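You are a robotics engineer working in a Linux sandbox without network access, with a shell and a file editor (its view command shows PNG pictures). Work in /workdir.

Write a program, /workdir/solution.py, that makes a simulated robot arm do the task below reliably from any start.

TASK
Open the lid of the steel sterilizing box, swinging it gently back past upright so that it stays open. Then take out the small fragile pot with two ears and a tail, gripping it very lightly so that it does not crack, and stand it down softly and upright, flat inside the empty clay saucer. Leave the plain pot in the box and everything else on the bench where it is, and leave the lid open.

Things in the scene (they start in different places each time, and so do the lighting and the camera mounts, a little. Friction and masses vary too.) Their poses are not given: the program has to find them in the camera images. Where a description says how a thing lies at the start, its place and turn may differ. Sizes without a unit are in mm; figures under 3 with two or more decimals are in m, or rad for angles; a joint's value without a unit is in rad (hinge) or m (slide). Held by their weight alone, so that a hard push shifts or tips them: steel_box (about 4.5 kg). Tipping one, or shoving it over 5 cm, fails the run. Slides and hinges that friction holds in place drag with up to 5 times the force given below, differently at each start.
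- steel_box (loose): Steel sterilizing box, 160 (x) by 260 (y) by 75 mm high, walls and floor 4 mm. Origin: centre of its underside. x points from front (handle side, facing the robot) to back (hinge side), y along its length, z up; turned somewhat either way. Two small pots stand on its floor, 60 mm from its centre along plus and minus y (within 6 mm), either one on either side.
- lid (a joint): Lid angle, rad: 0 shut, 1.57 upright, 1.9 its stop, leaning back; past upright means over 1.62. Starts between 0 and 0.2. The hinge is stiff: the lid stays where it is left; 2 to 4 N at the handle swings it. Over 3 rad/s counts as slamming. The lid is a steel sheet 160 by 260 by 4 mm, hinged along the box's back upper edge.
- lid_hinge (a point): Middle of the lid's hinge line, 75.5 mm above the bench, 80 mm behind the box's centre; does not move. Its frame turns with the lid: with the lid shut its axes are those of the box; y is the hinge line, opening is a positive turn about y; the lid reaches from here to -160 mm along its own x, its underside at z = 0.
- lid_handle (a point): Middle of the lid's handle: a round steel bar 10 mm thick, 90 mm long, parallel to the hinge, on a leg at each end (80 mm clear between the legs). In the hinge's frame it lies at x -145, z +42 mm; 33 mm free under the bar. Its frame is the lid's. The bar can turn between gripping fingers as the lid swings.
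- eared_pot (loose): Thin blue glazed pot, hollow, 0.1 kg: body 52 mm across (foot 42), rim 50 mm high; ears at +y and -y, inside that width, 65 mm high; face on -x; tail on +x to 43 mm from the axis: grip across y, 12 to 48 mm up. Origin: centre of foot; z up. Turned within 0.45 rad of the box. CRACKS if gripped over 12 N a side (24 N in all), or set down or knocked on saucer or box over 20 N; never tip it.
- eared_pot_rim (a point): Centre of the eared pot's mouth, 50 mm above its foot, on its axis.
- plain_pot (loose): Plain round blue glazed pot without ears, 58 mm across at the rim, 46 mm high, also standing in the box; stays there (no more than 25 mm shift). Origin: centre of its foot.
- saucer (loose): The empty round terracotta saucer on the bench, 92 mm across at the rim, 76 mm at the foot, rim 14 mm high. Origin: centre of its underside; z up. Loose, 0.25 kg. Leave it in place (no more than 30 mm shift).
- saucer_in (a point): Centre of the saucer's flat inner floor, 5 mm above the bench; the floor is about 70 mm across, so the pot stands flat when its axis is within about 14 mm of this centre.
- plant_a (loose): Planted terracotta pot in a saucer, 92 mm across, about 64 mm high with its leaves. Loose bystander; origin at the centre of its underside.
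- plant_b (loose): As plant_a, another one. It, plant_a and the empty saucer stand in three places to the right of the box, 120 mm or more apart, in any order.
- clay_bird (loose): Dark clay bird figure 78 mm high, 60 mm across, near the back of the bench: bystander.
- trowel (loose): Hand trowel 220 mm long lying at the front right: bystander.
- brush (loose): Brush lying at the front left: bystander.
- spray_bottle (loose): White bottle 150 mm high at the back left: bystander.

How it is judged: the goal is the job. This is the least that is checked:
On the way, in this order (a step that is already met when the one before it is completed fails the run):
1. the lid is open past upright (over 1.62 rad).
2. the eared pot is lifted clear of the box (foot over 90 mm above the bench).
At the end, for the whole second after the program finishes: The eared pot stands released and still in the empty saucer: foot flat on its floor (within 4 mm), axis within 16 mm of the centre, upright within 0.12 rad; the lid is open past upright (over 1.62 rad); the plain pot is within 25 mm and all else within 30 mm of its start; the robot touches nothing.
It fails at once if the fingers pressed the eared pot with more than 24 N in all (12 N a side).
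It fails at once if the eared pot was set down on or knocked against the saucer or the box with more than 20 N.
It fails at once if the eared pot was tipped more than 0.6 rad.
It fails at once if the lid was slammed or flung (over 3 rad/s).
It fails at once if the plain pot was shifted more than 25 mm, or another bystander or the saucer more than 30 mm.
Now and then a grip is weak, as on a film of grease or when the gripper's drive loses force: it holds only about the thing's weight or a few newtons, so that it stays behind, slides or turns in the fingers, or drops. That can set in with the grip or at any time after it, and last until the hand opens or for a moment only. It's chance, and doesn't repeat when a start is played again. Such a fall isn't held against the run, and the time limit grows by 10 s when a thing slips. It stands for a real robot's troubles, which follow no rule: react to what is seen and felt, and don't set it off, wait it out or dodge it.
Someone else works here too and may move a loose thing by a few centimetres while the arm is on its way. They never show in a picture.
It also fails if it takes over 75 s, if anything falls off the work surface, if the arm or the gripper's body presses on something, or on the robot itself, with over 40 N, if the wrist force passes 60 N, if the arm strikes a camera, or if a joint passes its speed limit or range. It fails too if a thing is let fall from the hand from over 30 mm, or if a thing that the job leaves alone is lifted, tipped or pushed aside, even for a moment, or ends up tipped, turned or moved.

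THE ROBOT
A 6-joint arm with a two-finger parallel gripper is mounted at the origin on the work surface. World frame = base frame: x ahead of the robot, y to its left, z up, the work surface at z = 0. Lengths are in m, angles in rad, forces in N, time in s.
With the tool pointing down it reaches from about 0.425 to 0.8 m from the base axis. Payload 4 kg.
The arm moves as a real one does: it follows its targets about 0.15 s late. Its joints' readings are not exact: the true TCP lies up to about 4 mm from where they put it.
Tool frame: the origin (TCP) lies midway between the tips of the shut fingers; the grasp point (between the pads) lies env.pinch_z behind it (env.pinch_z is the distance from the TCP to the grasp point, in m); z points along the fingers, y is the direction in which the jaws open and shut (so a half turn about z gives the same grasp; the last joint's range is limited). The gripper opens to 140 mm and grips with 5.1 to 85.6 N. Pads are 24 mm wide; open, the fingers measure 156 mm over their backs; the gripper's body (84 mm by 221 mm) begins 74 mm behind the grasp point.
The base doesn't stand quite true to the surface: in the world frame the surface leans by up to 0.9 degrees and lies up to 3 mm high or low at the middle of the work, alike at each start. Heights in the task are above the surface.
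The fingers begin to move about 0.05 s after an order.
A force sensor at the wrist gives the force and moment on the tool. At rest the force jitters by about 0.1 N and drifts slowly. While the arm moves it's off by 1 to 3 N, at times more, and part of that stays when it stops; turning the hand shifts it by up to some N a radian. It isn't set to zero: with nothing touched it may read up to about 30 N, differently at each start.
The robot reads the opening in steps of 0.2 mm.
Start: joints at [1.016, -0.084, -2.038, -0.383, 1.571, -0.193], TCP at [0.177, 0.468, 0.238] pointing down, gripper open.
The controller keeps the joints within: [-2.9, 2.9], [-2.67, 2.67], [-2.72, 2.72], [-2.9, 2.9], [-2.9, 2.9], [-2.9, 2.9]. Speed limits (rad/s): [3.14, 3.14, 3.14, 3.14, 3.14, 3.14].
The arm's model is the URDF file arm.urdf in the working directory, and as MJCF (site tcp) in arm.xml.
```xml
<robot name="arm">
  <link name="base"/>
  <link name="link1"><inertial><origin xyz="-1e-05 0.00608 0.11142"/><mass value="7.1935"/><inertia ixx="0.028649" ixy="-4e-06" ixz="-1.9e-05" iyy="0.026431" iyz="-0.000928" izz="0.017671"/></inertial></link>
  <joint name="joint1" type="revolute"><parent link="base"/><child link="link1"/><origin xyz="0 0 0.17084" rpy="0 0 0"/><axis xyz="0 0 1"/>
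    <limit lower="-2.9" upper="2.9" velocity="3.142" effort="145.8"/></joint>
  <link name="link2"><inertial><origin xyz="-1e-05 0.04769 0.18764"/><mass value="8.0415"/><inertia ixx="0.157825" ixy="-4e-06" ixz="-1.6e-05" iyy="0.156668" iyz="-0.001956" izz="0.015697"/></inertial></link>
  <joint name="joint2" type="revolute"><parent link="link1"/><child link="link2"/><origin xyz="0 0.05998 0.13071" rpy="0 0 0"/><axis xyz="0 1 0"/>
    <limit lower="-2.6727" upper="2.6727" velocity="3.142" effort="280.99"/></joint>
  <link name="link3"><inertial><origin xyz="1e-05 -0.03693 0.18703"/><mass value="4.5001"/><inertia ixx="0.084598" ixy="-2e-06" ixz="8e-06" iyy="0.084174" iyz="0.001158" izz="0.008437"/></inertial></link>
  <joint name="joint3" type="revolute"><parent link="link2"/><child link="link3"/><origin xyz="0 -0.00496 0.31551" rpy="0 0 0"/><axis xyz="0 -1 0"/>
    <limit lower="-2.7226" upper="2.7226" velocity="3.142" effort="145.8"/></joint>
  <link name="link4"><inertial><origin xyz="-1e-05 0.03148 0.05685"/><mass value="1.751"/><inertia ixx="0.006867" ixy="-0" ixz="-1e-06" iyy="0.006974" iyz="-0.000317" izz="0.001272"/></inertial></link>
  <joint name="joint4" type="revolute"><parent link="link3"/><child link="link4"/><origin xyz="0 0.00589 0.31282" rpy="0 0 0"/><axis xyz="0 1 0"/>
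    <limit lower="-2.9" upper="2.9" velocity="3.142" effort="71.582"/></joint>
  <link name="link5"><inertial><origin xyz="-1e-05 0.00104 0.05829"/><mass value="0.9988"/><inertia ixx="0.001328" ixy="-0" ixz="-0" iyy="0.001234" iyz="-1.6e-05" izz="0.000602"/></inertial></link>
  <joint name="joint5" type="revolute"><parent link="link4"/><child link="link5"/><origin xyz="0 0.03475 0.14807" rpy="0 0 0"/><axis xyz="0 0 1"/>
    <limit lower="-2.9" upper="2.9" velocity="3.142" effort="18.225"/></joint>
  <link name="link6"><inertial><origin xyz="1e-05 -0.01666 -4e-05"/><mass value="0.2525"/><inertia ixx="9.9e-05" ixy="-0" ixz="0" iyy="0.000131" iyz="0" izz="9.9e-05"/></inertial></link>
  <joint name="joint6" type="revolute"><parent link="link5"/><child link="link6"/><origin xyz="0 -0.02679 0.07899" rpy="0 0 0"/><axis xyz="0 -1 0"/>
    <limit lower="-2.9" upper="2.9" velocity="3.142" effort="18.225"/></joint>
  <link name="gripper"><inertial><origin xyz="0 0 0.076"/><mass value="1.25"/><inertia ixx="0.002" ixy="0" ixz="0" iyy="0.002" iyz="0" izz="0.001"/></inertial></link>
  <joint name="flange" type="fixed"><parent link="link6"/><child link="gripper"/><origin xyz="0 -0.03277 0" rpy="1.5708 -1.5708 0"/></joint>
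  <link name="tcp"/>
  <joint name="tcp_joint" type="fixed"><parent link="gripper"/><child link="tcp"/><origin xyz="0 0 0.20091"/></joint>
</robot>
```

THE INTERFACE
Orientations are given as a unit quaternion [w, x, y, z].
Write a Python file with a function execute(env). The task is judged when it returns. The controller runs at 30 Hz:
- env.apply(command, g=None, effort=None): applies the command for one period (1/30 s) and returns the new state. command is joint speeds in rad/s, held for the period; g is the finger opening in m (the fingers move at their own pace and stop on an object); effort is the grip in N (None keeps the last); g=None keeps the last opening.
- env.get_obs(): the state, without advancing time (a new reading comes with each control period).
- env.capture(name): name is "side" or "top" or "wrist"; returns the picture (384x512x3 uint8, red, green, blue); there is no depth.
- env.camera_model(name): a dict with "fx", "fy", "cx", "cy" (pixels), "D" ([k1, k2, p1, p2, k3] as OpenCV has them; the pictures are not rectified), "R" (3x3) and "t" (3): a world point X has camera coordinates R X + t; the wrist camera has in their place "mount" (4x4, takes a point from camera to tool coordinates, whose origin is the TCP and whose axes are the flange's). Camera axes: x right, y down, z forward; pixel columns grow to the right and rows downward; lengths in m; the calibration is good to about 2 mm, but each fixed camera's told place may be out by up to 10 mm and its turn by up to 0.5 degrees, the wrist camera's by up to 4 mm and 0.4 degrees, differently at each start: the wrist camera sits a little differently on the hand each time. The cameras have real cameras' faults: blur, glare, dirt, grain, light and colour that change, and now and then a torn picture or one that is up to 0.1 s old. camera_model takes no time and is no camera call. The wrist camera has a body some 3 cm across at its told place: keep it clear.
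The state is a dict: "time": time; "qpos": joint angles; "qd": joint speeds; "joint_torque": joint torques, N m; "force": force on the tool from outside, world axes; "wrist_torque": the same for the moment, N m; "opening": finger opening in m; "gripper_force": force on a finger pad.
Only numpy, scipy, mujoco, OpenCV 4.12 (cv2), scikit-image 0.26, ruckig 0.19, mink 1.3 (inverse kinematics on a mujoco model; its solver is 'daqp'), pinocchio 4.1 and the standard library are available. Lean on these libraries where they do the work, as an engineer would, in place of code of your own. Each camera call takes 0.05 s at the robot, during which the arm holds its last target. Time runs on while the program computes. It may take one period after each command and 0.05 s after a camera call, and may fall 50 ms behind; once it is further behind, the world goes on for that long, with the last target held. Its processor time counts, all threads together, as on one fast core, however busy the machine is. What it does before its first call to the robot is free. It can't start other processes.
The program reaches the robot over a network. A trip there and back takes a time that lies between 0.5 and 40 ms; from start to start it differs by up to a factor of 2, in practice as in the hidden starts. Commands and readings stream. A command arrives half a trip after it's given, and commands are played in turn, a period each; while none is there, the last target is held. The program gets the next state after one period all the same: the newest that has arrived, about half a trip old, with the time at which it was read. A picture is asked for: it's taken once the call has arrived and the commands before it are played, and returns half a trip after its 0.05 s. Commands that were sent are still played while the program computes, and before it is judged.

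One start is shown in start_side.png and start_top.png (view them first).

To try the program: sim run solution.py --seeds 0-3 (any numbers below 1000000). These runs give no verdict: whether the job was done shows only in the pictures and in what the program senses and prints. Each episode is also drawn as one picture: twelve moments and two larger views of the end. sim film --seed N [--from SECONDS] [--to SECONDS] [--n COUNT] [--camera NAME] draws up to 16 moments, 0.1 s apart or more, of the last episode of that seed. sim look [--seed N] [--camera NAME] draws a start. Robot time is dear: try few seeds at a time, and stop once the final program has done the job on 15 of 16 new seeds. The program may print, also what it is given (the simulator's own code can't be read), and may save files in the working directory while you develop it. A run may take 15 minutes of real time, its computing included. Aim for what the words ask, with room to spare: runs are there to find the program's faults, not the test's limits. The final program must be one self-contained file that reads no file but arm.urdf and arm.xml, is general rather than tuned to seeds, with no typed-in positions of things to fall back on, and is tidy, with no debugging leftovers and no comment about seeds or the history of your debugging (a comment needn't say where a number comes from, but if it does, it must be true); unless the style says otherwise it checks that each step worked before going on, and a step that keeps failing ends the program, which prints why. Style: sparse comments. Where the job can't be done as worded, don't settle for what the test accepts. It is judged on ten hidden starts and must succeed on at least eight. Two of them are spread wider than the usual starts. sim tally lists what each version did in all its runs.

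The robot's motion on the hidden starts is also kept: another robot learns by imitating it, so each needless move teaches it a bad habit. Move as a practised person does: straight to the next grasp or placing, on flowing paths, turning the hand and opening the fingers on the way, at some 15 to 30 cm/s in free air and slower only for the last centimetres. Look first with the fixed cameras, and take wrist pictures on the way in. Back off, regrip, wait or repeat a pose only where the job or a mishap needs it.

```bash
cd /workdir; ls -la; cat arm.xml; sim --help; nproc
```

View /workdir/start_side.png

View /workdir/start_top.png

```text
total 568
drwxr-xr-x  3 agent agent   4096 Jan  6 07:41 .
drwxr-xr-x 23 root  root    4096 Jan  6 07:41 ..
-rw-r--r--  1 agent agent   3069 Jan  1  1970 arm.urdf
-rw-r--r--  1 agent agent   2104 Jan  1  1970 arm.xml
drwxr-xr-x  2 agent agent   4096 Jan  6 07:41 pics
-rw-r--r--  1 agent agent 249482 Jan  1  1970 start_side.png
-rw-r--r--  1 agent agent 307788 Jan  1  1970 start_top.png
<mujoco model="arm">
  <compiler angle="radian" eulerseq="XYZ"/>
  <worldbody>
    <body name="link1" pos="0 0 0.17084" euler="0 0 0">
      <joint name="joint1" axis="0 0 1" range="-2.9 2.9" armature="2.16"/>
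      <inertial pos="-1e-05 0.00608 0.11142" mass="7.1935" fullinertia="0.028649 0.026431 0.017671 -4e-06 -1.9e-05 -0.000928"/>
      <body name="link2" pos="0 0.05998 0.13071" euler="0 0 0">
        <joint name="joint2" axis="0 1 0" range="-2.6727 2.6727" armature="5.34"/>
        <inertial pos="-1e-05 0.04769 0.18764" mass="8.0415" fullinertia="0.157825 0.156668 0.015697 -4e-06 -1.6e-05 -0.001956"/>
        <body name="link3" pos="0 -0.00496 0.31551" euler="0 0 0">
          <joint name="joint3" axis="0 -1 0" range="-2.7226 2.7226" armature="1.9"/>
          <inertial pos="1e-05 -0.03693 0.18703" mass="4.5001" fullinertia="0.084598 0.084174 0.008437 -2e-06 8e-06 0.001158"/>
          <body name="link4" pos="0 0.00589 0.31282" euler="0 0 0">
            <joint name="joint4" axis="0 1 0" range="-2.9 2.9" armature="0.581"/>
            <inertial pos="-1e-05 0.03148 0.05685" mass="1.751" fullinertia="0.006867 0.006974 0.001272 -0 -1e-06 -0.000317"/>
            <body name="link5" pos="0 0.03475 0.14807" euler="0 0 0">
              <joint name="joint5" axis="0 0 1" range="-2.9 2.9" armature="0.115"/>
              <inertial pos="-1e-05 0.00104 0.05829" mass="0.9988" fullinertia="0.001328 0.001234 0.000602 -0 -0 -1.6e-05"/>
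              <body name="link6" pos="0 -0.02679 0.07899" euler="0 0 0">
                <joint name="joint6" axis="0 -1 0" range="-2.9 2.9" armature="0.103"/>
                <inertial pos="1e-05 -0.01666 -4e-05" mass="0.2525" fullinertia="9.9e-05 0.000131 9.9e-05 -0 0 0"/>
                <body name="gripper" pos="0 -0.03277 0" euler="1.5708 -1.5708 0">
                  <inertial pos="0 0 0.076" mass="1.25" diaginertia="0.002 0.002 0.001"/>
                  <site name="tcp" pos="0 0 0.20091"/>
                </body>
              </body>
            </body>
          </body>
        </body>
      </body>
    </body>
  </worldbody>
</mujoco>usage: sim [-h] {run,look,film,tally} ...

positional arguments:
  {run,look,film,tally}

options:
  -h, --help            show this help message and exit
4
```

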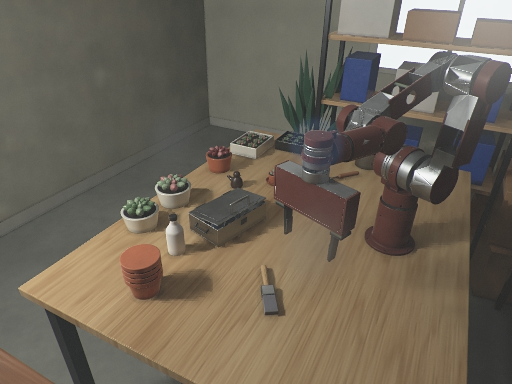

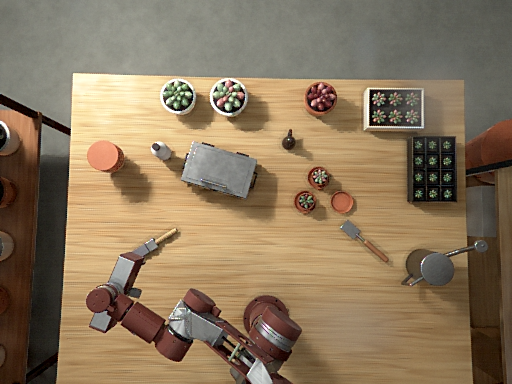

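```bash
cd /workdir; for c in run look film tally; do sim $c --help; done; ls pics; cat > probe.py <<'E'
import numpy as np, cv2, pickle
def execute(env):
    print(env.pinch_z, env.get_obs(), [a for a in dir(env) if not a.startswith('_')])
    for n in ['side','top','wrist']:
        print(n, env.camera_model(n))
        cv2.imwrite(f'p_{n}.png', env.capture(n)[:,:,::-1])
E
sim run probe.py --seeds 0
```

```text
usage: sim run [-h] [--seeds SEEDS] [--film] program

positional arguments:
  program

options:
  -h, --help     show this help message and exit
  --seeds SEEDS
  --film
usage: sim look [-h] [--seed SEED] [--camera CAMERA]

options:
  -h, --help       show this help message and exit
  --seed SEED
  --camera CAMERA
usage: sim film [-h] [--seed SEED] [--from START] [--to STOP] [--n N]
                [--camera CAMERA]

options:
  -h, --help       show this help message and exit
  --seed SEED
  --from START
  --to STOP
  --n N
  --camera CAMERA
usage: sim tally [-h] [program]

positional arguments:
  program

options:
  -h, --help  show this help message and exit
seed 0: ran (1.48 s)
  peaks (forces smoothed over 0.04 s; joint_speed as a share of its limit): {'wrist_N': 0.1, 'joint_speed': 0.0}
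  printed:
    0.0115 {'time': 0.0, 'qpos': array([ 1.01662724, -0.07917831, -2.03796267, -0.37861176,  1.57086154,
           -0.19253132]), 'qd': array([ 2.77041066e-04, -2.89884380e-04, -1.62613268e-05, -2.78373261e-04,
           -2.83975092e-04,  1.87217113e-04]), 'joint_torque': array([-2.42877338e-01, -2.35183056e+01,  2.77181145e+01, -6.10823227e+00,
           -1.87711272e-02,  1.04711681e-02]), 'force': array([  4.09775234,   7.83423513, -13.11968686]), 'wrist_torque': array([ 0.19657478, -0.24561411, -0.08420296]), 'gripper_force': 0.0, 'opening': 0.140399} ['IKError', 'apply', 'camera_model', 'capture', 'get_obs', 'pinch_z']
    side {'fx': 369.616, 'fy': 369.728, 'cx': 258.42266666666666, 'cy': 193.20133333333334, 'D': array([ 5.900e-03, -4.444e-02, -1.500e-04, -7.000e-05,  3.001e-02]), 'R': array([[-0.90203029, -0.43073471,  0.02844224],
           [-0.23402323,  0.43259042, -0.87068861],
           [ 0.36273196, -0.79204365, -0.49101159]]), 't': array([0.47399974, 0.18004859, 1.37024796])}
    top {'fx': 400.16, 'fy': 400.16, 'cx': 253.18, 'cy': 190.7, 'D': array([0.069, 0.   , 0.   , 0.   , 0.   ]), 'R': array([[-0.01017547, -0.99994062,  0.00390155],
           [-0.99835913,  0.00993934, -0.05639375],
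           [ 0.05635162, -0.00446898, -0.99840098]]), 't': array([0.05915403, 0.5080994 , 1.6006108 ])}
    wrist {'fx': 186.926392092257, 'fy': 186.51518945634265, 'cx': 258.93512355848435, 'cy': 195.07429983525535, 'D': array([0., 0., 0., 0., 0.]), 'mount': array([[ 1.16431711e-03, -9.66523056e-01, -2.56577137e-01,
             7.70474483e-02],
           [ 9.99999284e-01,  1.05435102e-03,  5.66152202e-04,
             2.15087002e-02],
           [-2.76676791e-04, -2.56577612e-01,  9.66523591e-01,
            -1.81843088e-01],
           [ 0.00000000e+00,  0.00000000e+00,  0.00000000e+00,
             1.00000000e+00]])}
1 run
```

```bash
cd /workdir; ls pics; for s in 1 2 3 4 5 6; do sim look --seed $s --camera top; done; sim look --seed 1 --camera wrist; ls pics . ; sim tally
```

View /workdir/p_wrist.png

```text
picture: /workdir/pics/look_1.png
picture: /workdir/pics/look_2.png
picture: /workdir/pics/look_3.png
picture: /workdir/pics/look_4.png
picture: /workdir/pics/look_5.png
picture: /workdir/pics/look_6.png
picture: /workdir/pics/look_7.png
.:
arm.urdf
arm.xml
p_side.png
p_top.png
p_wrist.png
pics
probe.py
start_side.png
start_top.png

pics:
look_1.png
look_2.png
look_3.png
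look_4.png
look_5.png
look_6.png
look_7.png
version 1, probe.py: 1 runs, on seeds 0; peak wrist force 0 N, highest fall 0 mm, largest shift of a thing to be left alone 0 mm
The program as it stands hasn't run.
```

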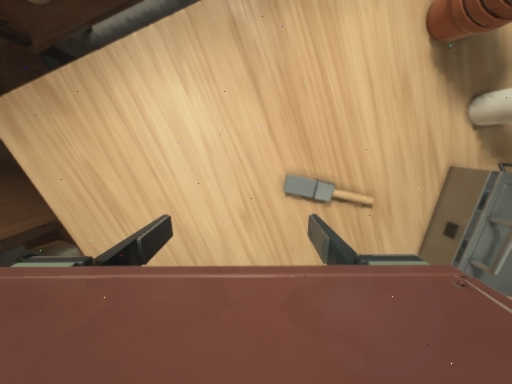

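```bash
cd /workdir; python -c "
import cv2,numpy as np
ims=[cv2.imread(f'pics/look_{i}.png') for i in range(1,7)]
print(ims[0].shape)
cv2.imwrite('m.png',np.vstack([np.hstack(ims[:3]),np.hstack(ims[3:])]))
a=cv2.imread('p_top.png')[100:260,130:400];b=cv2.imread('p_side.png')[130:290,130:400]
cv2.imwrite('m2.png',cv2.resize(np.vstack([a,b]),None,fx=4,fy=4,interpolation=cv2.INTER_CUBIC))
"
```

View /workdir/m.png

View /workdir/m2.png

```text
(384, 512, 3)
```

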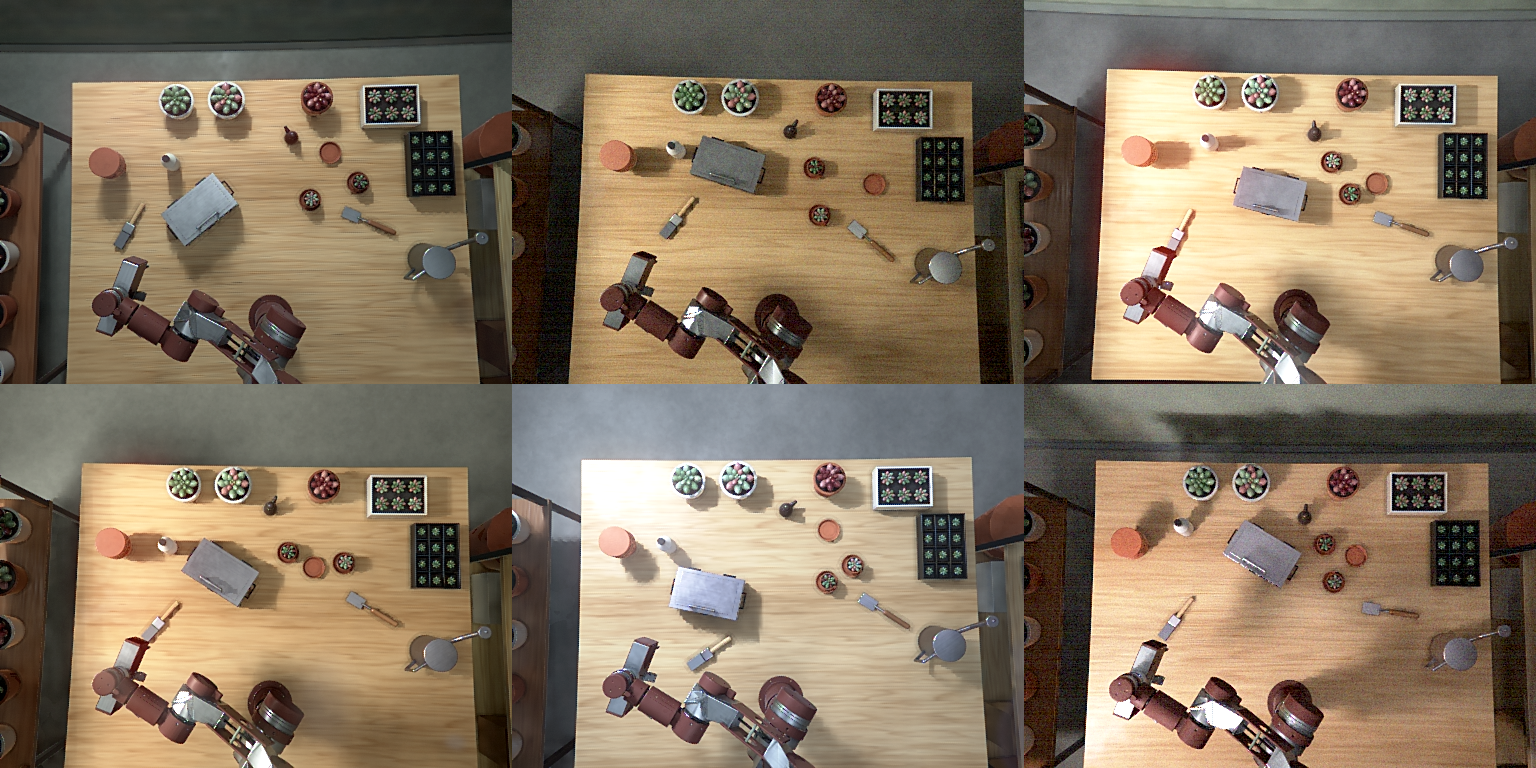

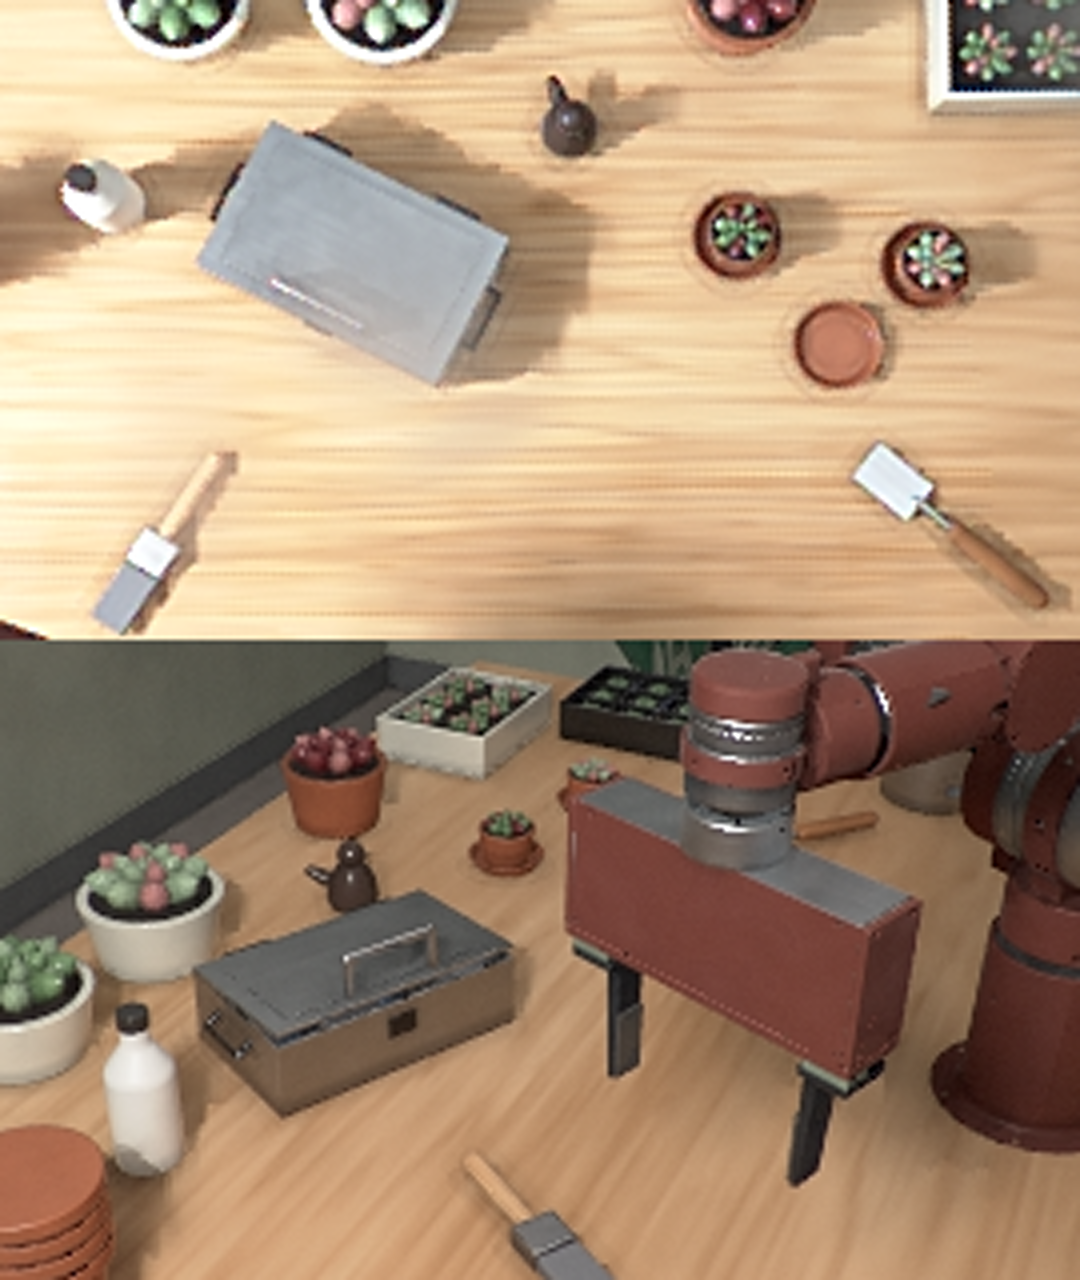

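```bash
cd /workdir; mkdir -p data; cat > probe.py <<'E'
import numpy as np, pickle
def execute(env):
    d={}
    for n in ['side','top','wrist']:
        t=env.get_obs()['time']
        d[n]=(env.capture(n),env.camera_model(n),env.get_obs())
        print(n,t,env.get_obs()['time'])
    tag='%06d'%(abs(d['top'][1]['t'][0])*1e9%1e6)
    pickle.dump(d,open(f'data/start_{tag}.pkl','wb')); print(tag)
E
sim run probe.py --seeds 0-11 | grep -v peaks | tr '\n' ' ' | sed 's/seed/\nseed/g'; ls data
python - <<'E'
import mujoco,numpy as np
m=mujoco.MjModel.from_xml_path('arm.xml');d=mujoco.MjData(m)
d.qpos[:]=[1.016, -0.084, -2.038, -0.383, 1.571, -0.193];mujoco.mj_kinematics(m,d);print(d.site_xpos,d.site_xmat.reshape(3,3))
E
```

```text

seed 0: ran (1.48 s)   printed:     side 0.0 0.0583     top 0.0583 0.125     wrist 0.125 0.1833     154028 
seed 1: ran (1.47 s)   printed:     side 0.0 0.0583     top 0.0583 0.1167     wrist 0.1167 0.1667     934592 
seed 2: ran (1.47 s)   printed:     side 0.0 0.0583     top 0.0583 0.1167     wrist 0.1167 0.175     364283 
seed 3: ran (1.47 s)   printed:     side 0.0 0.0583     top 0.0583 0.1167     wrist 0.1167 0.175     228032 
seed 4: ran (1.48 s)   printed:     side 0.0 0.0583     top 0.0583 0.125     wrist 0.125 0.1833     673842 
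seed 5: ran (1.48 s)   printed:     side 0.0 0.0583     top 0.0583 0.1167     wrist 0.1167 0.1833     312323 
seed 6: ran (1.48 s)   printed:     side 0.0 0.0583     top 0.0583 0.125     wrist 0.125 0.1833     691365 
seed 7: ran (1.47 s)   printed:     side 0.0 0.0583     top 0.0583 0.1167     wrist 0.1167 0.175     398304 
seed 8: ran (1.47 s)   printed:     side 0.0 0.0583     top 0.0583 0.1167     wrist 0.1167 0.175     444761 
seed 9: ran (1.47 s)   printed:     side 0.0 0.0583     top 0.0583 0.1167     wrist 0.1167 0.1667     632574 
seed 10: ran (1.47 s)   printed:     side 0.0 0.0583     top 0.0583 0.1167     wrist 0.1167 0.175     314228 
seed 11: ran (1.47 s)   printed:     side 0.0 0.0583     top 0.0583 0.1167     wrist 0.1167 0.175     018822 12 run start_018822.pkl
start_154028.pkl
start_228032.pkl
start_312323.pkl
start_314228.pkl
start_364283.pkl
start_398304.pkl
start_444761.pkl
start_632574.pkl
start_673842.pkl
start_691365.pkl
start_934592.pkl
[[0.17711118 0.46748972 0.23846987]] [[ 3.53958273e-01  9.35261172e-01 -2.83848177e-04]
 [ 9.35261202e-01 -3.53958303e-01 -6.45346643e-05]
 [-1.60827185e-04 -2.42629608e-04 -9.99999958e-01]]
```

```bash
cd /workdir; python - <<'E'
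import pickle,glob,cv2,numpy as np
D=[pickle.load(open(f,'rb')) for f in sorted(glob.glob('data/start_*'))]
def grid(ims,c): return np.vstack([np.hstack(ims[i:i+c]) for i in range(0,len(ims),c)])[:,:,::-1]
cv2.imwrite('m.png',grid([cv2.resize(d['top'][0][110:270,140:400],None,fx=2,fy=2,interpolation=cv2.INTER_CUBIC) for d in D],3))
cv2.imwrite('m2.png',grid([cv2.resize(d['side'][0][130:290,130:390],None,fx=2,fy=2,interpolation=cv2.INTER_CUBIC) for d in D],3))
for d in D: print(d['wrist'][1]['mount'][:3,3].round(4), d['wrist'][1]['fx'],d['wrist'][1]['D'], (-d['side'][1]['R'].T@d['side'][1]['t']).round(3),(-d['top'][1]['R'].T@d['top'][1]['t']).round(3))
E
```

View /workdir/m.png

View /workdir/m2.png

```text
[ 0.077   0.0215 -0.1818] 186.926392092257 [0. 0. 0. 0. 0.] [-0.019  1.209  0.863] [0.402 0.064 1.657]
[ 0.077   0.0215 -0.1818] 186.926392092257 [0. 0. 0. 0. 0.] [-0.027  1.212  0.816] [0.418 0.061 1.626]
[ 0.077   0.0215 -0.1818] 186.926392092257 [0. 0. 0. 0. 0.] [-0.048  1.239  0.819] [0.423 0.072 1.654]
[ 0.0771  0.0215 -0.1818] 186.926392092257 [0. 0. 0. 0. 0.] [-0.047  1.222  0.839] [0.407 0.084 1.635]
[ 0.077   0.0215 -0.1818] 186.926392092257 [0. 0. 0. 0. 0.] [-0.01   1.234  0.858] [0.435 0.06  1.655]
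[ 0.0771  0.0215 -0.1818] 186.926392092257 [0. 0. 0. 0. 0.] [-0.03   1.232  0.853] [0.41  0.088 1.654]
[ 0.077   0.0215 -0.1818] 186.926392092257 [0. 0. 0. 0. 0.] [-0.047  1.21   0.839] [0.391 0.062 1.63 ]
[ 0.0771  0.0215 -0.1818] 186.926392092257 [0. 0. 0. 0. 0.] [-0.013  1.211  0.857] [0.429 0.079 1.643]
[ 0.0771  0.0215 -0.1818] 186.926392092257 [0. 0. 0. 0. 0.] [-0.015  1.229  0.837] [0.41  0.074 1.651]
[ 0.077   0.0215 -0.1818] 186.926392092257 [0. 0. 0. 0. 0.] [-0.012  1.197  0.846] [0.397 0.06  1.646]
[ 0.077   0.0215 -0.1818] 186.926392092257 [0. 0. 0. 0. 0.] [-0.029  1.216  0.833] [0.433 0.059 1.64 ]
[ 0.077   0.0215 -0.1818] 186.926392092257 [0. 0. 0. 0. 0.] [-0.028  1.226  0.831] [0.395 0.073 1.645]
```

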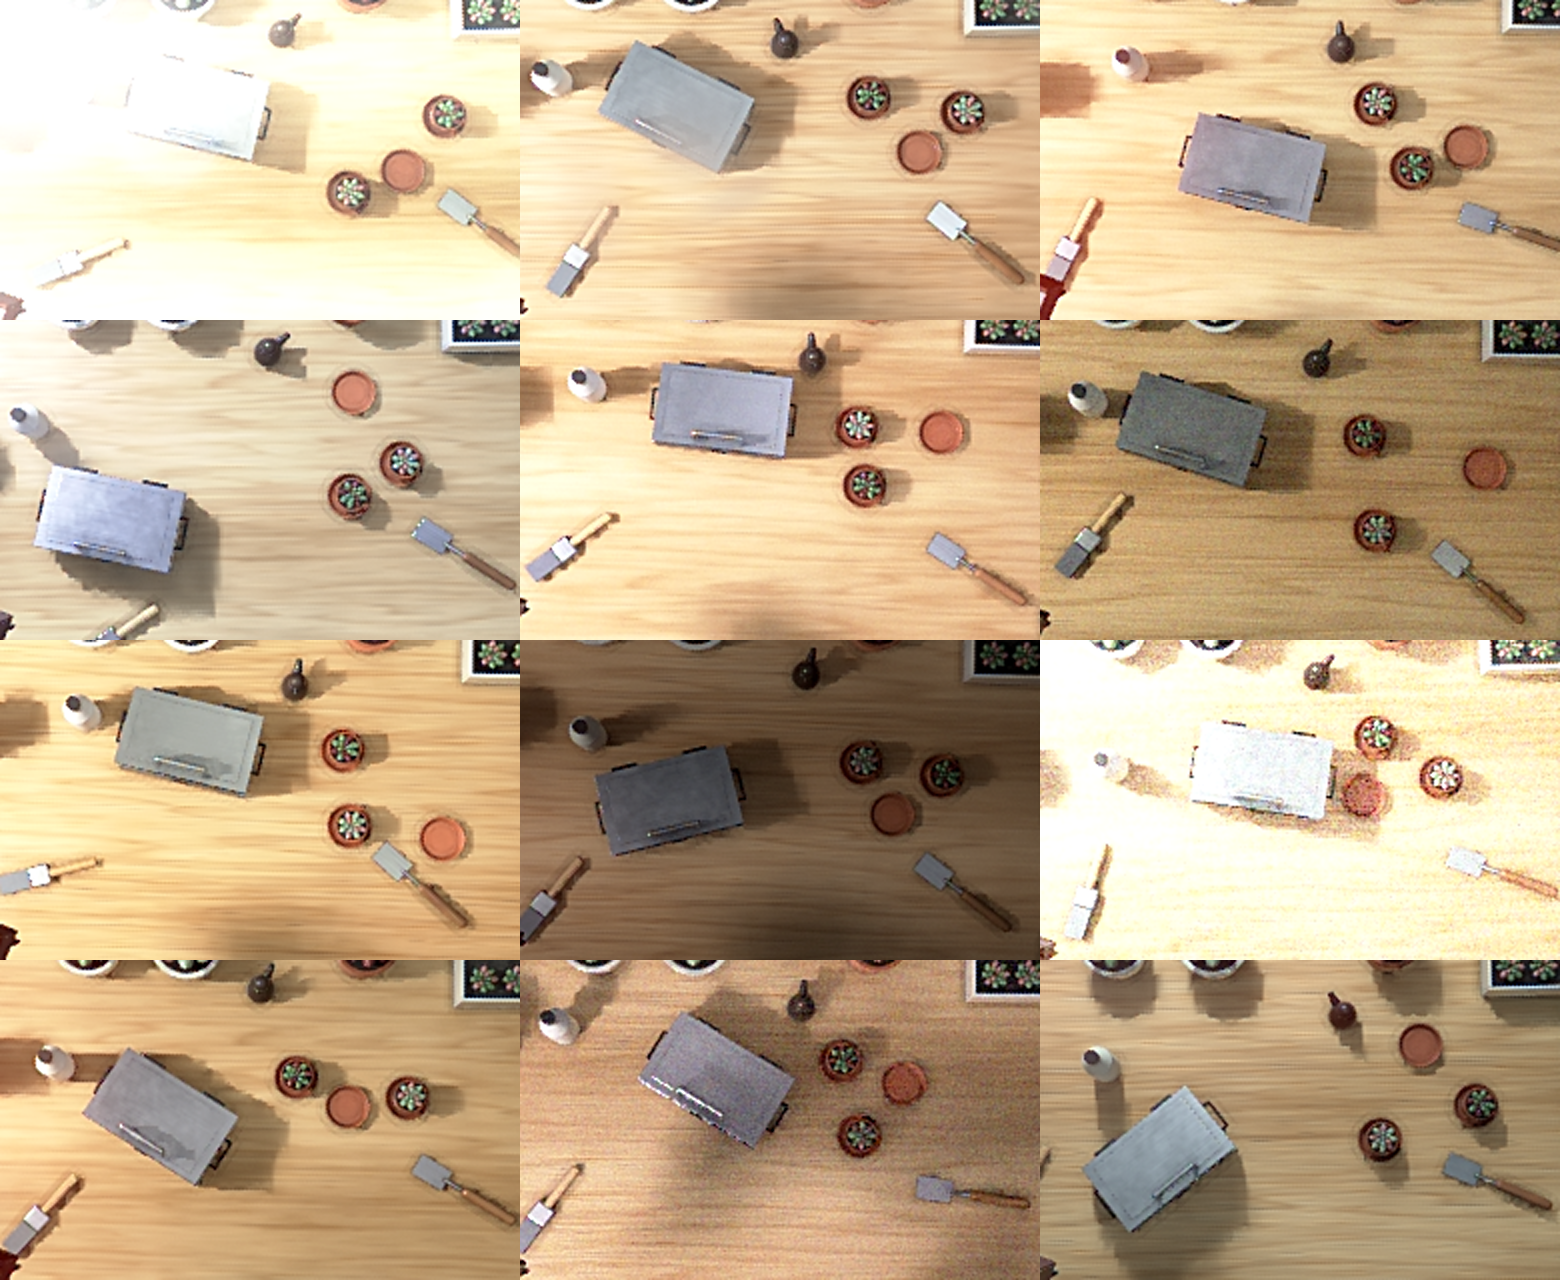

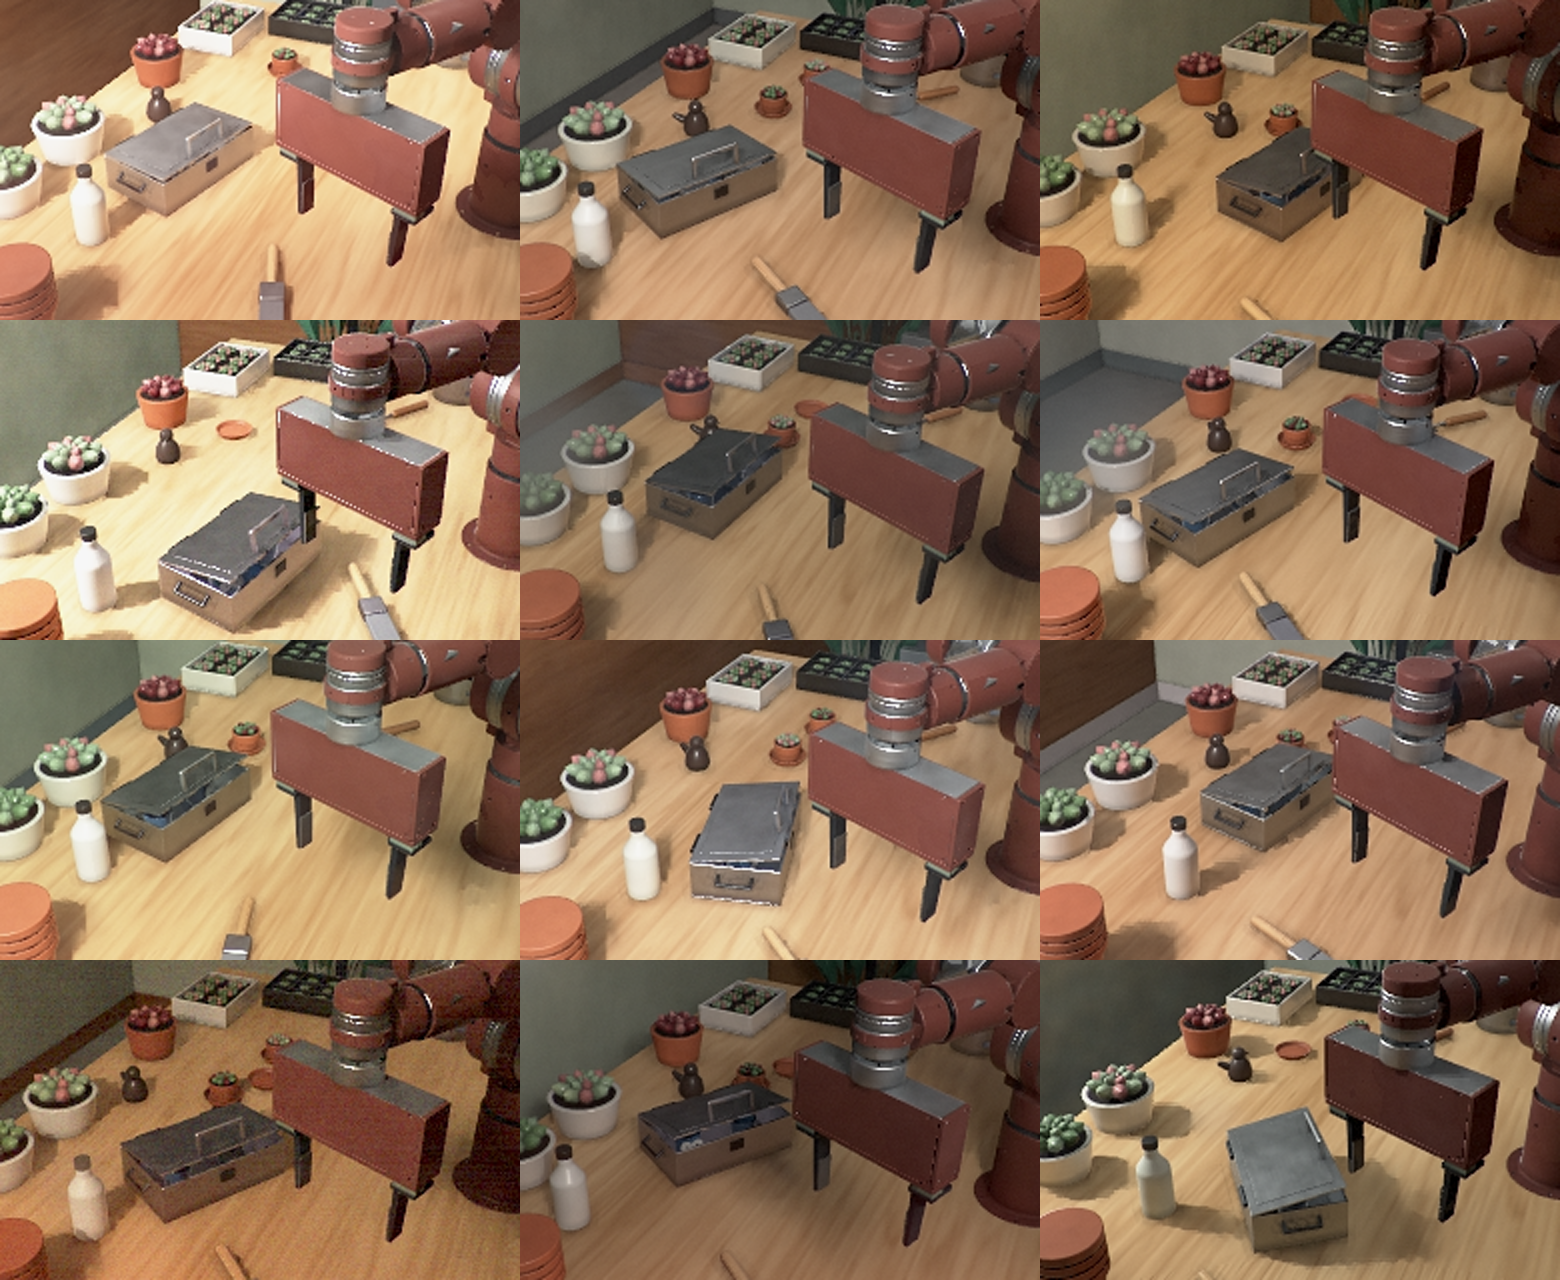

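```bash
cd /workdir; cat > vis.py <<'E'
import cv2
import numpy as np

BOX_X, BOX_Y, BOX_H = 0.080, 0.130, 0.075
HINGE_Z, LID_LEN, LID_T = 0.0755, 0.160, 0.004
BAR_X, BAR_Z, BAR_HALF = -0.145, 0.042, 0.045


def rot_z(a):
    c, s = np.cos(a), np.sin(a)
    return np.array([[c, -s, 0], [s, c, 0], [0, 0, 1.0]])


def rot_y(a):
    c, s = np.cos(a), np.sin(a)
    return np.array([[c, 0, s], [0, 1.0, 0], [-s, 0, c]])


def rot_x(a):
    c, s = np.cos(a), np.sin(a)
    return np.array([[1.0, 0, 0], [0, c, -s], [0, s, c]])


class View:
    def __init__(self, image, model, tool=None):
        self.rgb = image.astype(np.float32)
        self.model = model
        self.free = np.ones(image.shape[:2], np.float32)
        if tool is None:
            self.R, self.t = np.asarray(model["R"]), np.asarray(model["t"])
        else:
            pose = tool @ np.asarray(model["mount"])
            self.R, self.t = pose[:3, :3].T, -pose[:3, :3].T @ pose[:3, 3]
        self.eye = -self.R.T @ self.t

    def project(self, points):
        m = self.model
        c = points @ self.R.T + self.t
        depth = np.maximum(c[..., 2], 0.01)
        x, y = c[..., 0] / depth, c[..., 1] / depth
        k1, k2, p1, p2, k3 = m["D"]
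        r2 = np.minimum(x * x + y * y, 1.5)
        gain = 1 + r2 * (k1 + r2 * (k2 + r2 * k3))
        u = x * gain + 2 * p1 * x * y + p2 * (r2 + 2 * x * x)
        v = y * gain + 2 * p2 * x * y + p1 * (r2 + 2 * y * y)
        return np.stack([m["fx"] * u + m["cx"], m["fy"] * v + m["cy"]], -1)

    def sample(self, pixels):
        pixels = pixels.astype(np.float32)
        return (cv2.remap(self.rgb, pixels, None, cv2.INTER_LINEAR, borderMode=cv2.BORDER_REPLICATE),
                cv2.remap(self.free, pixels, None, cv2.INTER_LINEAR) > 0.99)

    def plan(self, centre, half, step, z):
        """The picture laid on a level plane: rows run along x, columns along y."""
        n = np.arange(-round(half / step), round(half / step) + 1) * step
        x, y = np.meshgrid(centre[0] + n, centre[1] + n, indexing="ij")
        grid = np.stack([x, y, np.full_like(x, z)], -1)
        return (*self.sample(self.project(grid)), grid)


def box_to_world(box, points):
    return np.asarray(points) @ rot_z(box[3]).T + box[:3]


def lid_to_world(box, points):
    return box_to_world(box, np.asarray(points) @ rot_y(box[4]).T + [BOX_X, 0, HINGE_Z])


def warmth(rgb):
    return (rgb[..., 0] - rgb[..., 2]) / (rgb[..., 0] + rgb[..., 2] + 10)


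def box_candidates(views, centre, half, yaws, count):
    step = 0.008
    grey = 0
    for view in views:
        rgb, seen, grid = view.plan(centre, half + 0.17, step, 0.09)
        warm = warmth(rgb)
        seen &= rgb.min(-1) < 250
        wood = max(np.percentile(warm[seen], 65), 0.05) if seen.any() else 1
        grey = grey + np.clip(1 - 2 * warm / wood, -1, 1) * seen
    n = np.arange(-25, 26) * step
    x, y = np.meshgrid(n, n, indexing="ij")
    scores = []
    for yaw in yaws:
        u, v = x * np.cos(yaw) + y * np.sin(yaw), y * np.cos(yaw) - x * np.sin(yaw)
        out = np.maximum(abs(u) - BOX_X, abs(v) - BOX_Y)
        lid, ring = out < 0, (out > 0) & (out < 0.035)
        scores.append(cv2.filter2D(grey.astype(np.float32), -1, lid / lid.sum() - 0.7 * ring / ring.sum()))
    scores = np.array(scores)
    scores[:, abs(grid[..., :2] - centre[:2]).max(-1) > half] = -9
    found = []
    for _ in range(count):
        k, i, j = np.unravel_index(scores.argmax(), scores.shape)
        found.append((grid[i, j, 0], grid[i, j, 1], yaws[k], scores[k, i, j]))
        scores[:, np.linalg.norm(grid - grid[i, j], axis=-1) < 0.06] = -9
    return found
E
cat > t1.py <<'E'
import pickle,glob,time
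from vis import *
D=[pickle.load(open(f,'rb')) for f in sorted(glob.glob('data/start_*'))]
for d in D:
    V=[View(*d[n][:2]) for n in ('top','side')]
    t=time.time()
    for v in (V,V[:1],V[1:]):
        print(np.round(box_candidates(v,np.array([.55,0.1]),.3,np.arange(-1,1.01,.1),2),2).tolist(),end='  ')
    print(round(time.time()-t,2))
E
python t1.py
```

```text
[[0.61, 0.14, -0.3, 1.07], [0.85, 0.22, 0.3, 0.79]]  [[0.67, -0.2, 0.3, 0.56], [0.62, 0.06, 1.0, 0.44]]  [[0.62, 0.15, -0.2, 0.89], [0.64, 0.21, -0.2, 0.62]]  0.09
[[0.61, 0.2, -0.5, 1.85], [0.56, 0.22, -0.6, 1.3]]  [[0.61, 0.19, -0.5, 1.37], [0.59, 0.13, -0.5, 0.84]]  [[0.58, 0.22, -0.4, 1.24], [0.38, -0.2, 1.0, 0.8]]  0.07
[[0.47, 0.11, -0.2, 2.01], [0.49, 0.17, -0.2, 1.39]]  [[0.47, 0.1, -0.2, 1.48], [0.49, 0.16, -0.2, 0.86]]  [[0.47, 0.12, -0.2, 0.69], [0.49, 0.19, -0.2, 0.53]]  0.07
[[0.42, 0.28, -0.2, 2.24], [0.43, 0.35, -0.2, 1.5]]  [[0.42, 0.28, -0.2, 1.37], [0.41, 0.22, -0.2, 0.85]]  [[0.41, 0.3, -0.2, 1.01], [0.41, -0.2, 1.0, 0.63]]  0.07
[[0.61, 0.11, -0.0, 2.39], [0.61, 0.17, -0.0, 1.66]]  [[0.62, 0.11, -0.1, 1.46], [0.61, 0.04, -0.1, 0.9]]  [[0.61, 0.14, -0.0, 1.29], [0.61, 0.2, -0.0, 0.87]]  0.07
[[0.61, 0.21, -0.2, 2.44], [0.62, 0.28, -0.2, 1.48]]  [[0.61, 0.2, -0.3, 1.45], [0.59, 0.15, -0.3, 0.81]]  [[0.6, 0.23, -0.3, 1.29], [0.62, 0.28, -0.3, 0.8]]  0.07
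[[0.61, 0.16, -0.2, 2.31], [0.62, 0.22, -0.0, 1.37]]  [[0.62, 0.16, -0.2, 1.37], [0.61, 0.09, -0.2, 0.83]]  [[0.61, 0.17, -0.2, 1.12], [0.41, -0.19, 1.0, 0.86]]  0.07
[[0.49, 0.2, 0.3, 2.73], [0.48, 0.26, 0.3, 1.82]]  [[0.5, 0.2, 0.3, 1.47], [0.49, 0.26, 0.2, 0.89]]  [[0.49, 0.19, 0.3, 1.32], [0.48, 0.25, 0.3, 1.03]]  0.07
[[0.56, 0.08, -0.0, 1.48], [0.56, 0.14, -0.0, 1.2]]  [[0.57, 0.07, -0.2, 1.06], [0.57, 0.0, -0.2, 0.84]]  [[0.55, 0.12, -0.2, 1.21], [0.56, 0.19, -0.2, 0.86]]  0.07
[[0.51, 0.2, -0.5, 1.98], [0.53, 0.26, -0.5, 1.15]]  [[0.51, 0.2, -0.6, 1.46], [0.49, 0.15, -0.5, 0.9]]  [[0.5, 0.23, -0.5, 0.75], [0.47, 0.17, -0.5, 0.45]]  0.07
[[0.58, 0.12, -0.5, 2.48], [0.56, 0.06, -0.5, 1.54]]  [[0.59, 0.11, -0.5, 1.5], [0.56, 0.05, -0.5, 0.89]]  [[0.58, 0.12, -0.5, 1.15], [0.34, -0.2, 1.0, 0.74]]  0.07
[[0.43, 0.28, 0.6, 2.85], [0.39, 0.33, 0.7, 1.82]]  [[0.43, 0.28, 0.7, 1.5], [0.39, 0.33, 0.7, 0.93]]  [[0.43, 0.28, 0.6, 1.38], [0.46, 0.23, 0.6, 0.92]]  0.07
```

```bash
cd /workdir; cat > mot.py <<'E'
import mujoco
import numpy as np
from scipy.spatial.transform import Rotation

DT = 1 / 30
DOWN = np.diag([1.0, -1.0, -1.0])


def hand_rotation(pose):
    return rot_z(pose[3]) @ DOWN @ rot_x(pose[4]) @ rot_y(pose[5])


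def ease(u, ramp=0.4):
    """Share of a stroke done at time share u: smooth speed-up, cruise, smooth slow-down."""
    u = min(max(u, 0.0), 1.0)
    if u > 0.5:
        return 1 - ease(1 - u, ramp)
    done = (u - ramp / np.pi * np.sin(np.pi * u / ramp)) / 2 if u < ramp else u - ramp / 2
    return done / (1 - ramp)


class Kinematics:
    def __init__(self):
        self.model = mujoco.MjModel.from_xml_path("arm.xml")
        self.data = mujoco.MjData(self.model)

    def forward(self, q):
        self.data.qpos[:] = q
        mujoco.mj_kinematics(self.model, self.data)
        tool = np.eye(4)
        tool[:3, :3], tool[:3, 3] = self.data.site_xmat[0].reshape(3, 3), self.data.site_xpos[0]
        return tool

    def inverse(self, pose, q, rounds=4):
        q, rotation, jac = np.array(q), hand_rotation(pose), np.zeros((6, 6))
        for _ in range(rounds):
            tool = self.forward(q)
            error = np.r_[pose[:3] - tool[:3, 3], Rotation.from_matrix(rotation @ tool[:3, :3].T).as_rotvec()]
            if abs(error).max() < 1e-5:
                break
            mujoco.mj_comPos(self.model, self.data)
            mujoco.mj_jacSite(self.model, self.data, jac[:3], jac[3:], 0)
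            change = np.linalg.solve(jac.T @ jac + 1e-4 * np.eye(6), jac.T @ error)
            q += change / max(1, abs(change).max() / 0.4)
        return q, abs(error).max()


class Arm:
    def __init__(self, env, kin):
        self.env, self.kin = env, kin
        self.obs = env.get_obs()
        self.q = np.array(self.obs["qpos"])
        tool = kin.forward(self.q)
        self.base = np.r_[tool[:3, 3], Rotation.from_matrix(tool[:3, :3]).as_euler("ZXY")[0]*0, 0, 0]
        yaw, a, b = Rotation.from_matrix(DOWN @ tool[:3, :3]).as_euler("ZXY")
        self.base[3:] = -yaw, a, b
        self.base = np.r_[self.base, 0.14]
        self.strokes, self.clock, self.effort = [], 0.0, None

    @property
    def goal(self):
        return self.base + sum(change for change, _, _ in self.strokes)

    @property
    def target(self):
        return self.base + sum(change * ease((self.clock - start) / span) for change, start, span in self.strokes)

    def stroke(self, change, span, delay=0.0):
        self.strokes.append((np.array(change, float), self.clock + delay, span))

    def step(self):
        self.clock += DT
        target = self.target
        q, _ = self.kin.inverse(target, self.q)
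        speed = (q - self.q) / DT
        speed /= max(1, abs(speed).max() / 2.4)
        self.q += speed * DT
        self.obs = self.env.apply(speed, g=float(np.clip(target[6], 0, 0.14)), effort=self.effort)

    def run(self, t):
        for _ in range(round(t / DT)): self.step()
    def go(self, goal, t): self.stroke(np.array(goal)-self.goal, t)
E
cat > rec.py <<'E'


class _Rec:
    def __init__(s, env): s.e=env; s.pinch_z=env.pinch_z; s.log=[]; s.pics=[]; s.notes=[]
    def get_obs(s): return s.e.get_obs()
    def camera_model(s,n): return s.e.camera_model(n)
    def apply(s,c,g=None,effort=None):
        o=s.e.apply(c,g=g,effort=effort); s.log.append((np.array(c),g,effort,o)); return o
    def capture(s,n):
        a=s.e.get_obs(); im=s.e.capture(n); s.pics.append((n,im,s.e.camera_model(n),a,s.e.get_obs(),len(s.log))); return im
_execute=execute
def execute(env):
    import pickle,traceback
    r=_Rec(env)
    try: _execute(r)
    except Exception: print(traceback.format_exc())
    tag='%06d'%(abs(env.camera_model('top')['t'][0])*1e9%1e6)
    print('tag',tag)
    pickle.dump((r.log,r.pics,r.notes),open(f'data/run_{tag}.pkl','wb'))
E
cat > a1.py <<'E'
def execute(env):
    kin=Kinematics(); arm=Arm(env,kin)
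    V=[View(env.capture(n),env.camera_model(n)) for n in ('top','side')]
    x,y,yaw,_=box_candidates(V,np.array([.55,0.1]),.3,np.arange(-1,1.01,.05),1)[0]
    box=np.array([x,y,0,yaw,0.1]); print(box)
    bar=lid_to_world(box,[BAR_X,0,BAR_Z])
    arm.go([*bar[:2],0.22,yaw+np.pi/2,0,0,0.07],2.0)
    arm.run(0.9)
    for i in range(4):
        arm.run(0.3); env.capture('wrist')
    arm.run(0.4); env.capture('wrist')
    arm.go([*bar[:2],0.16,yaw+np.pi/2,0,0,0.07],0.8); arm.run(0.4); env.capture('wrist'); arm.run(0.8); env.capture('wrist'); env.capture('side'); env.capture('top')
E
cat vis.py mot.py a1.py rec.py > dev.py; sim run dev.py --seeds 0,1,8,11
```

```text
seed 0: ran (5.74 s, 0.06 s of it while the program computed)
  peaks (forces smoothed over 0.04 s; joint_speed as a share of its limit): {'wrist_N': 3.66, 'joint_speed': 0.23}
  printed:
    [ 0.614  0.196  0.    -0.5    0.1  ]
    tag 154028
seed 1: ran (5.71 s, 0.06 s of it while the program computed)
  peaks (forces smoothed over 0.04 s; joint_speed as a share of its limit): {'wrist_N': 2.26, 'joint_speed': 0.45}
  printed:
    [0.43  0.284 0.    0.65  0.1  ]
    tag 934592
seed 8: ran (5.74 s, 0.06 s of it while the program computed)
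  peaks (forces smoothed over 0.04 s; joint_speed as a share of its limit): {'wrist_N': 2.98, 'joint_speed': 0.41}
  printed:
    [0.494 0.196 0.    0.3   0.1  ]
    tag 444761
seed 11: ran (5.7 s, 0.06 s of it while the program computed)
  peaks (forces smoothed over 0.04 s; joint_speed as a share of its limit): {'wrist_N': 3.66, 'joint_speed': 0.28}
  printed:
    [ 0.614  0.14   0.    -0.3    0.1  ]
    tag 018822
seed 0 drawn, picture: /workdir/pics/film_17_0.png
seed 1 drawn, picture: /workdir/pics/film_17_1.png
seed 8 drawn, picture: /workdir/pics/film_17_8.png
seed 11 drawn, picture: /workdir/pics/film_17_11.png
4 run
```

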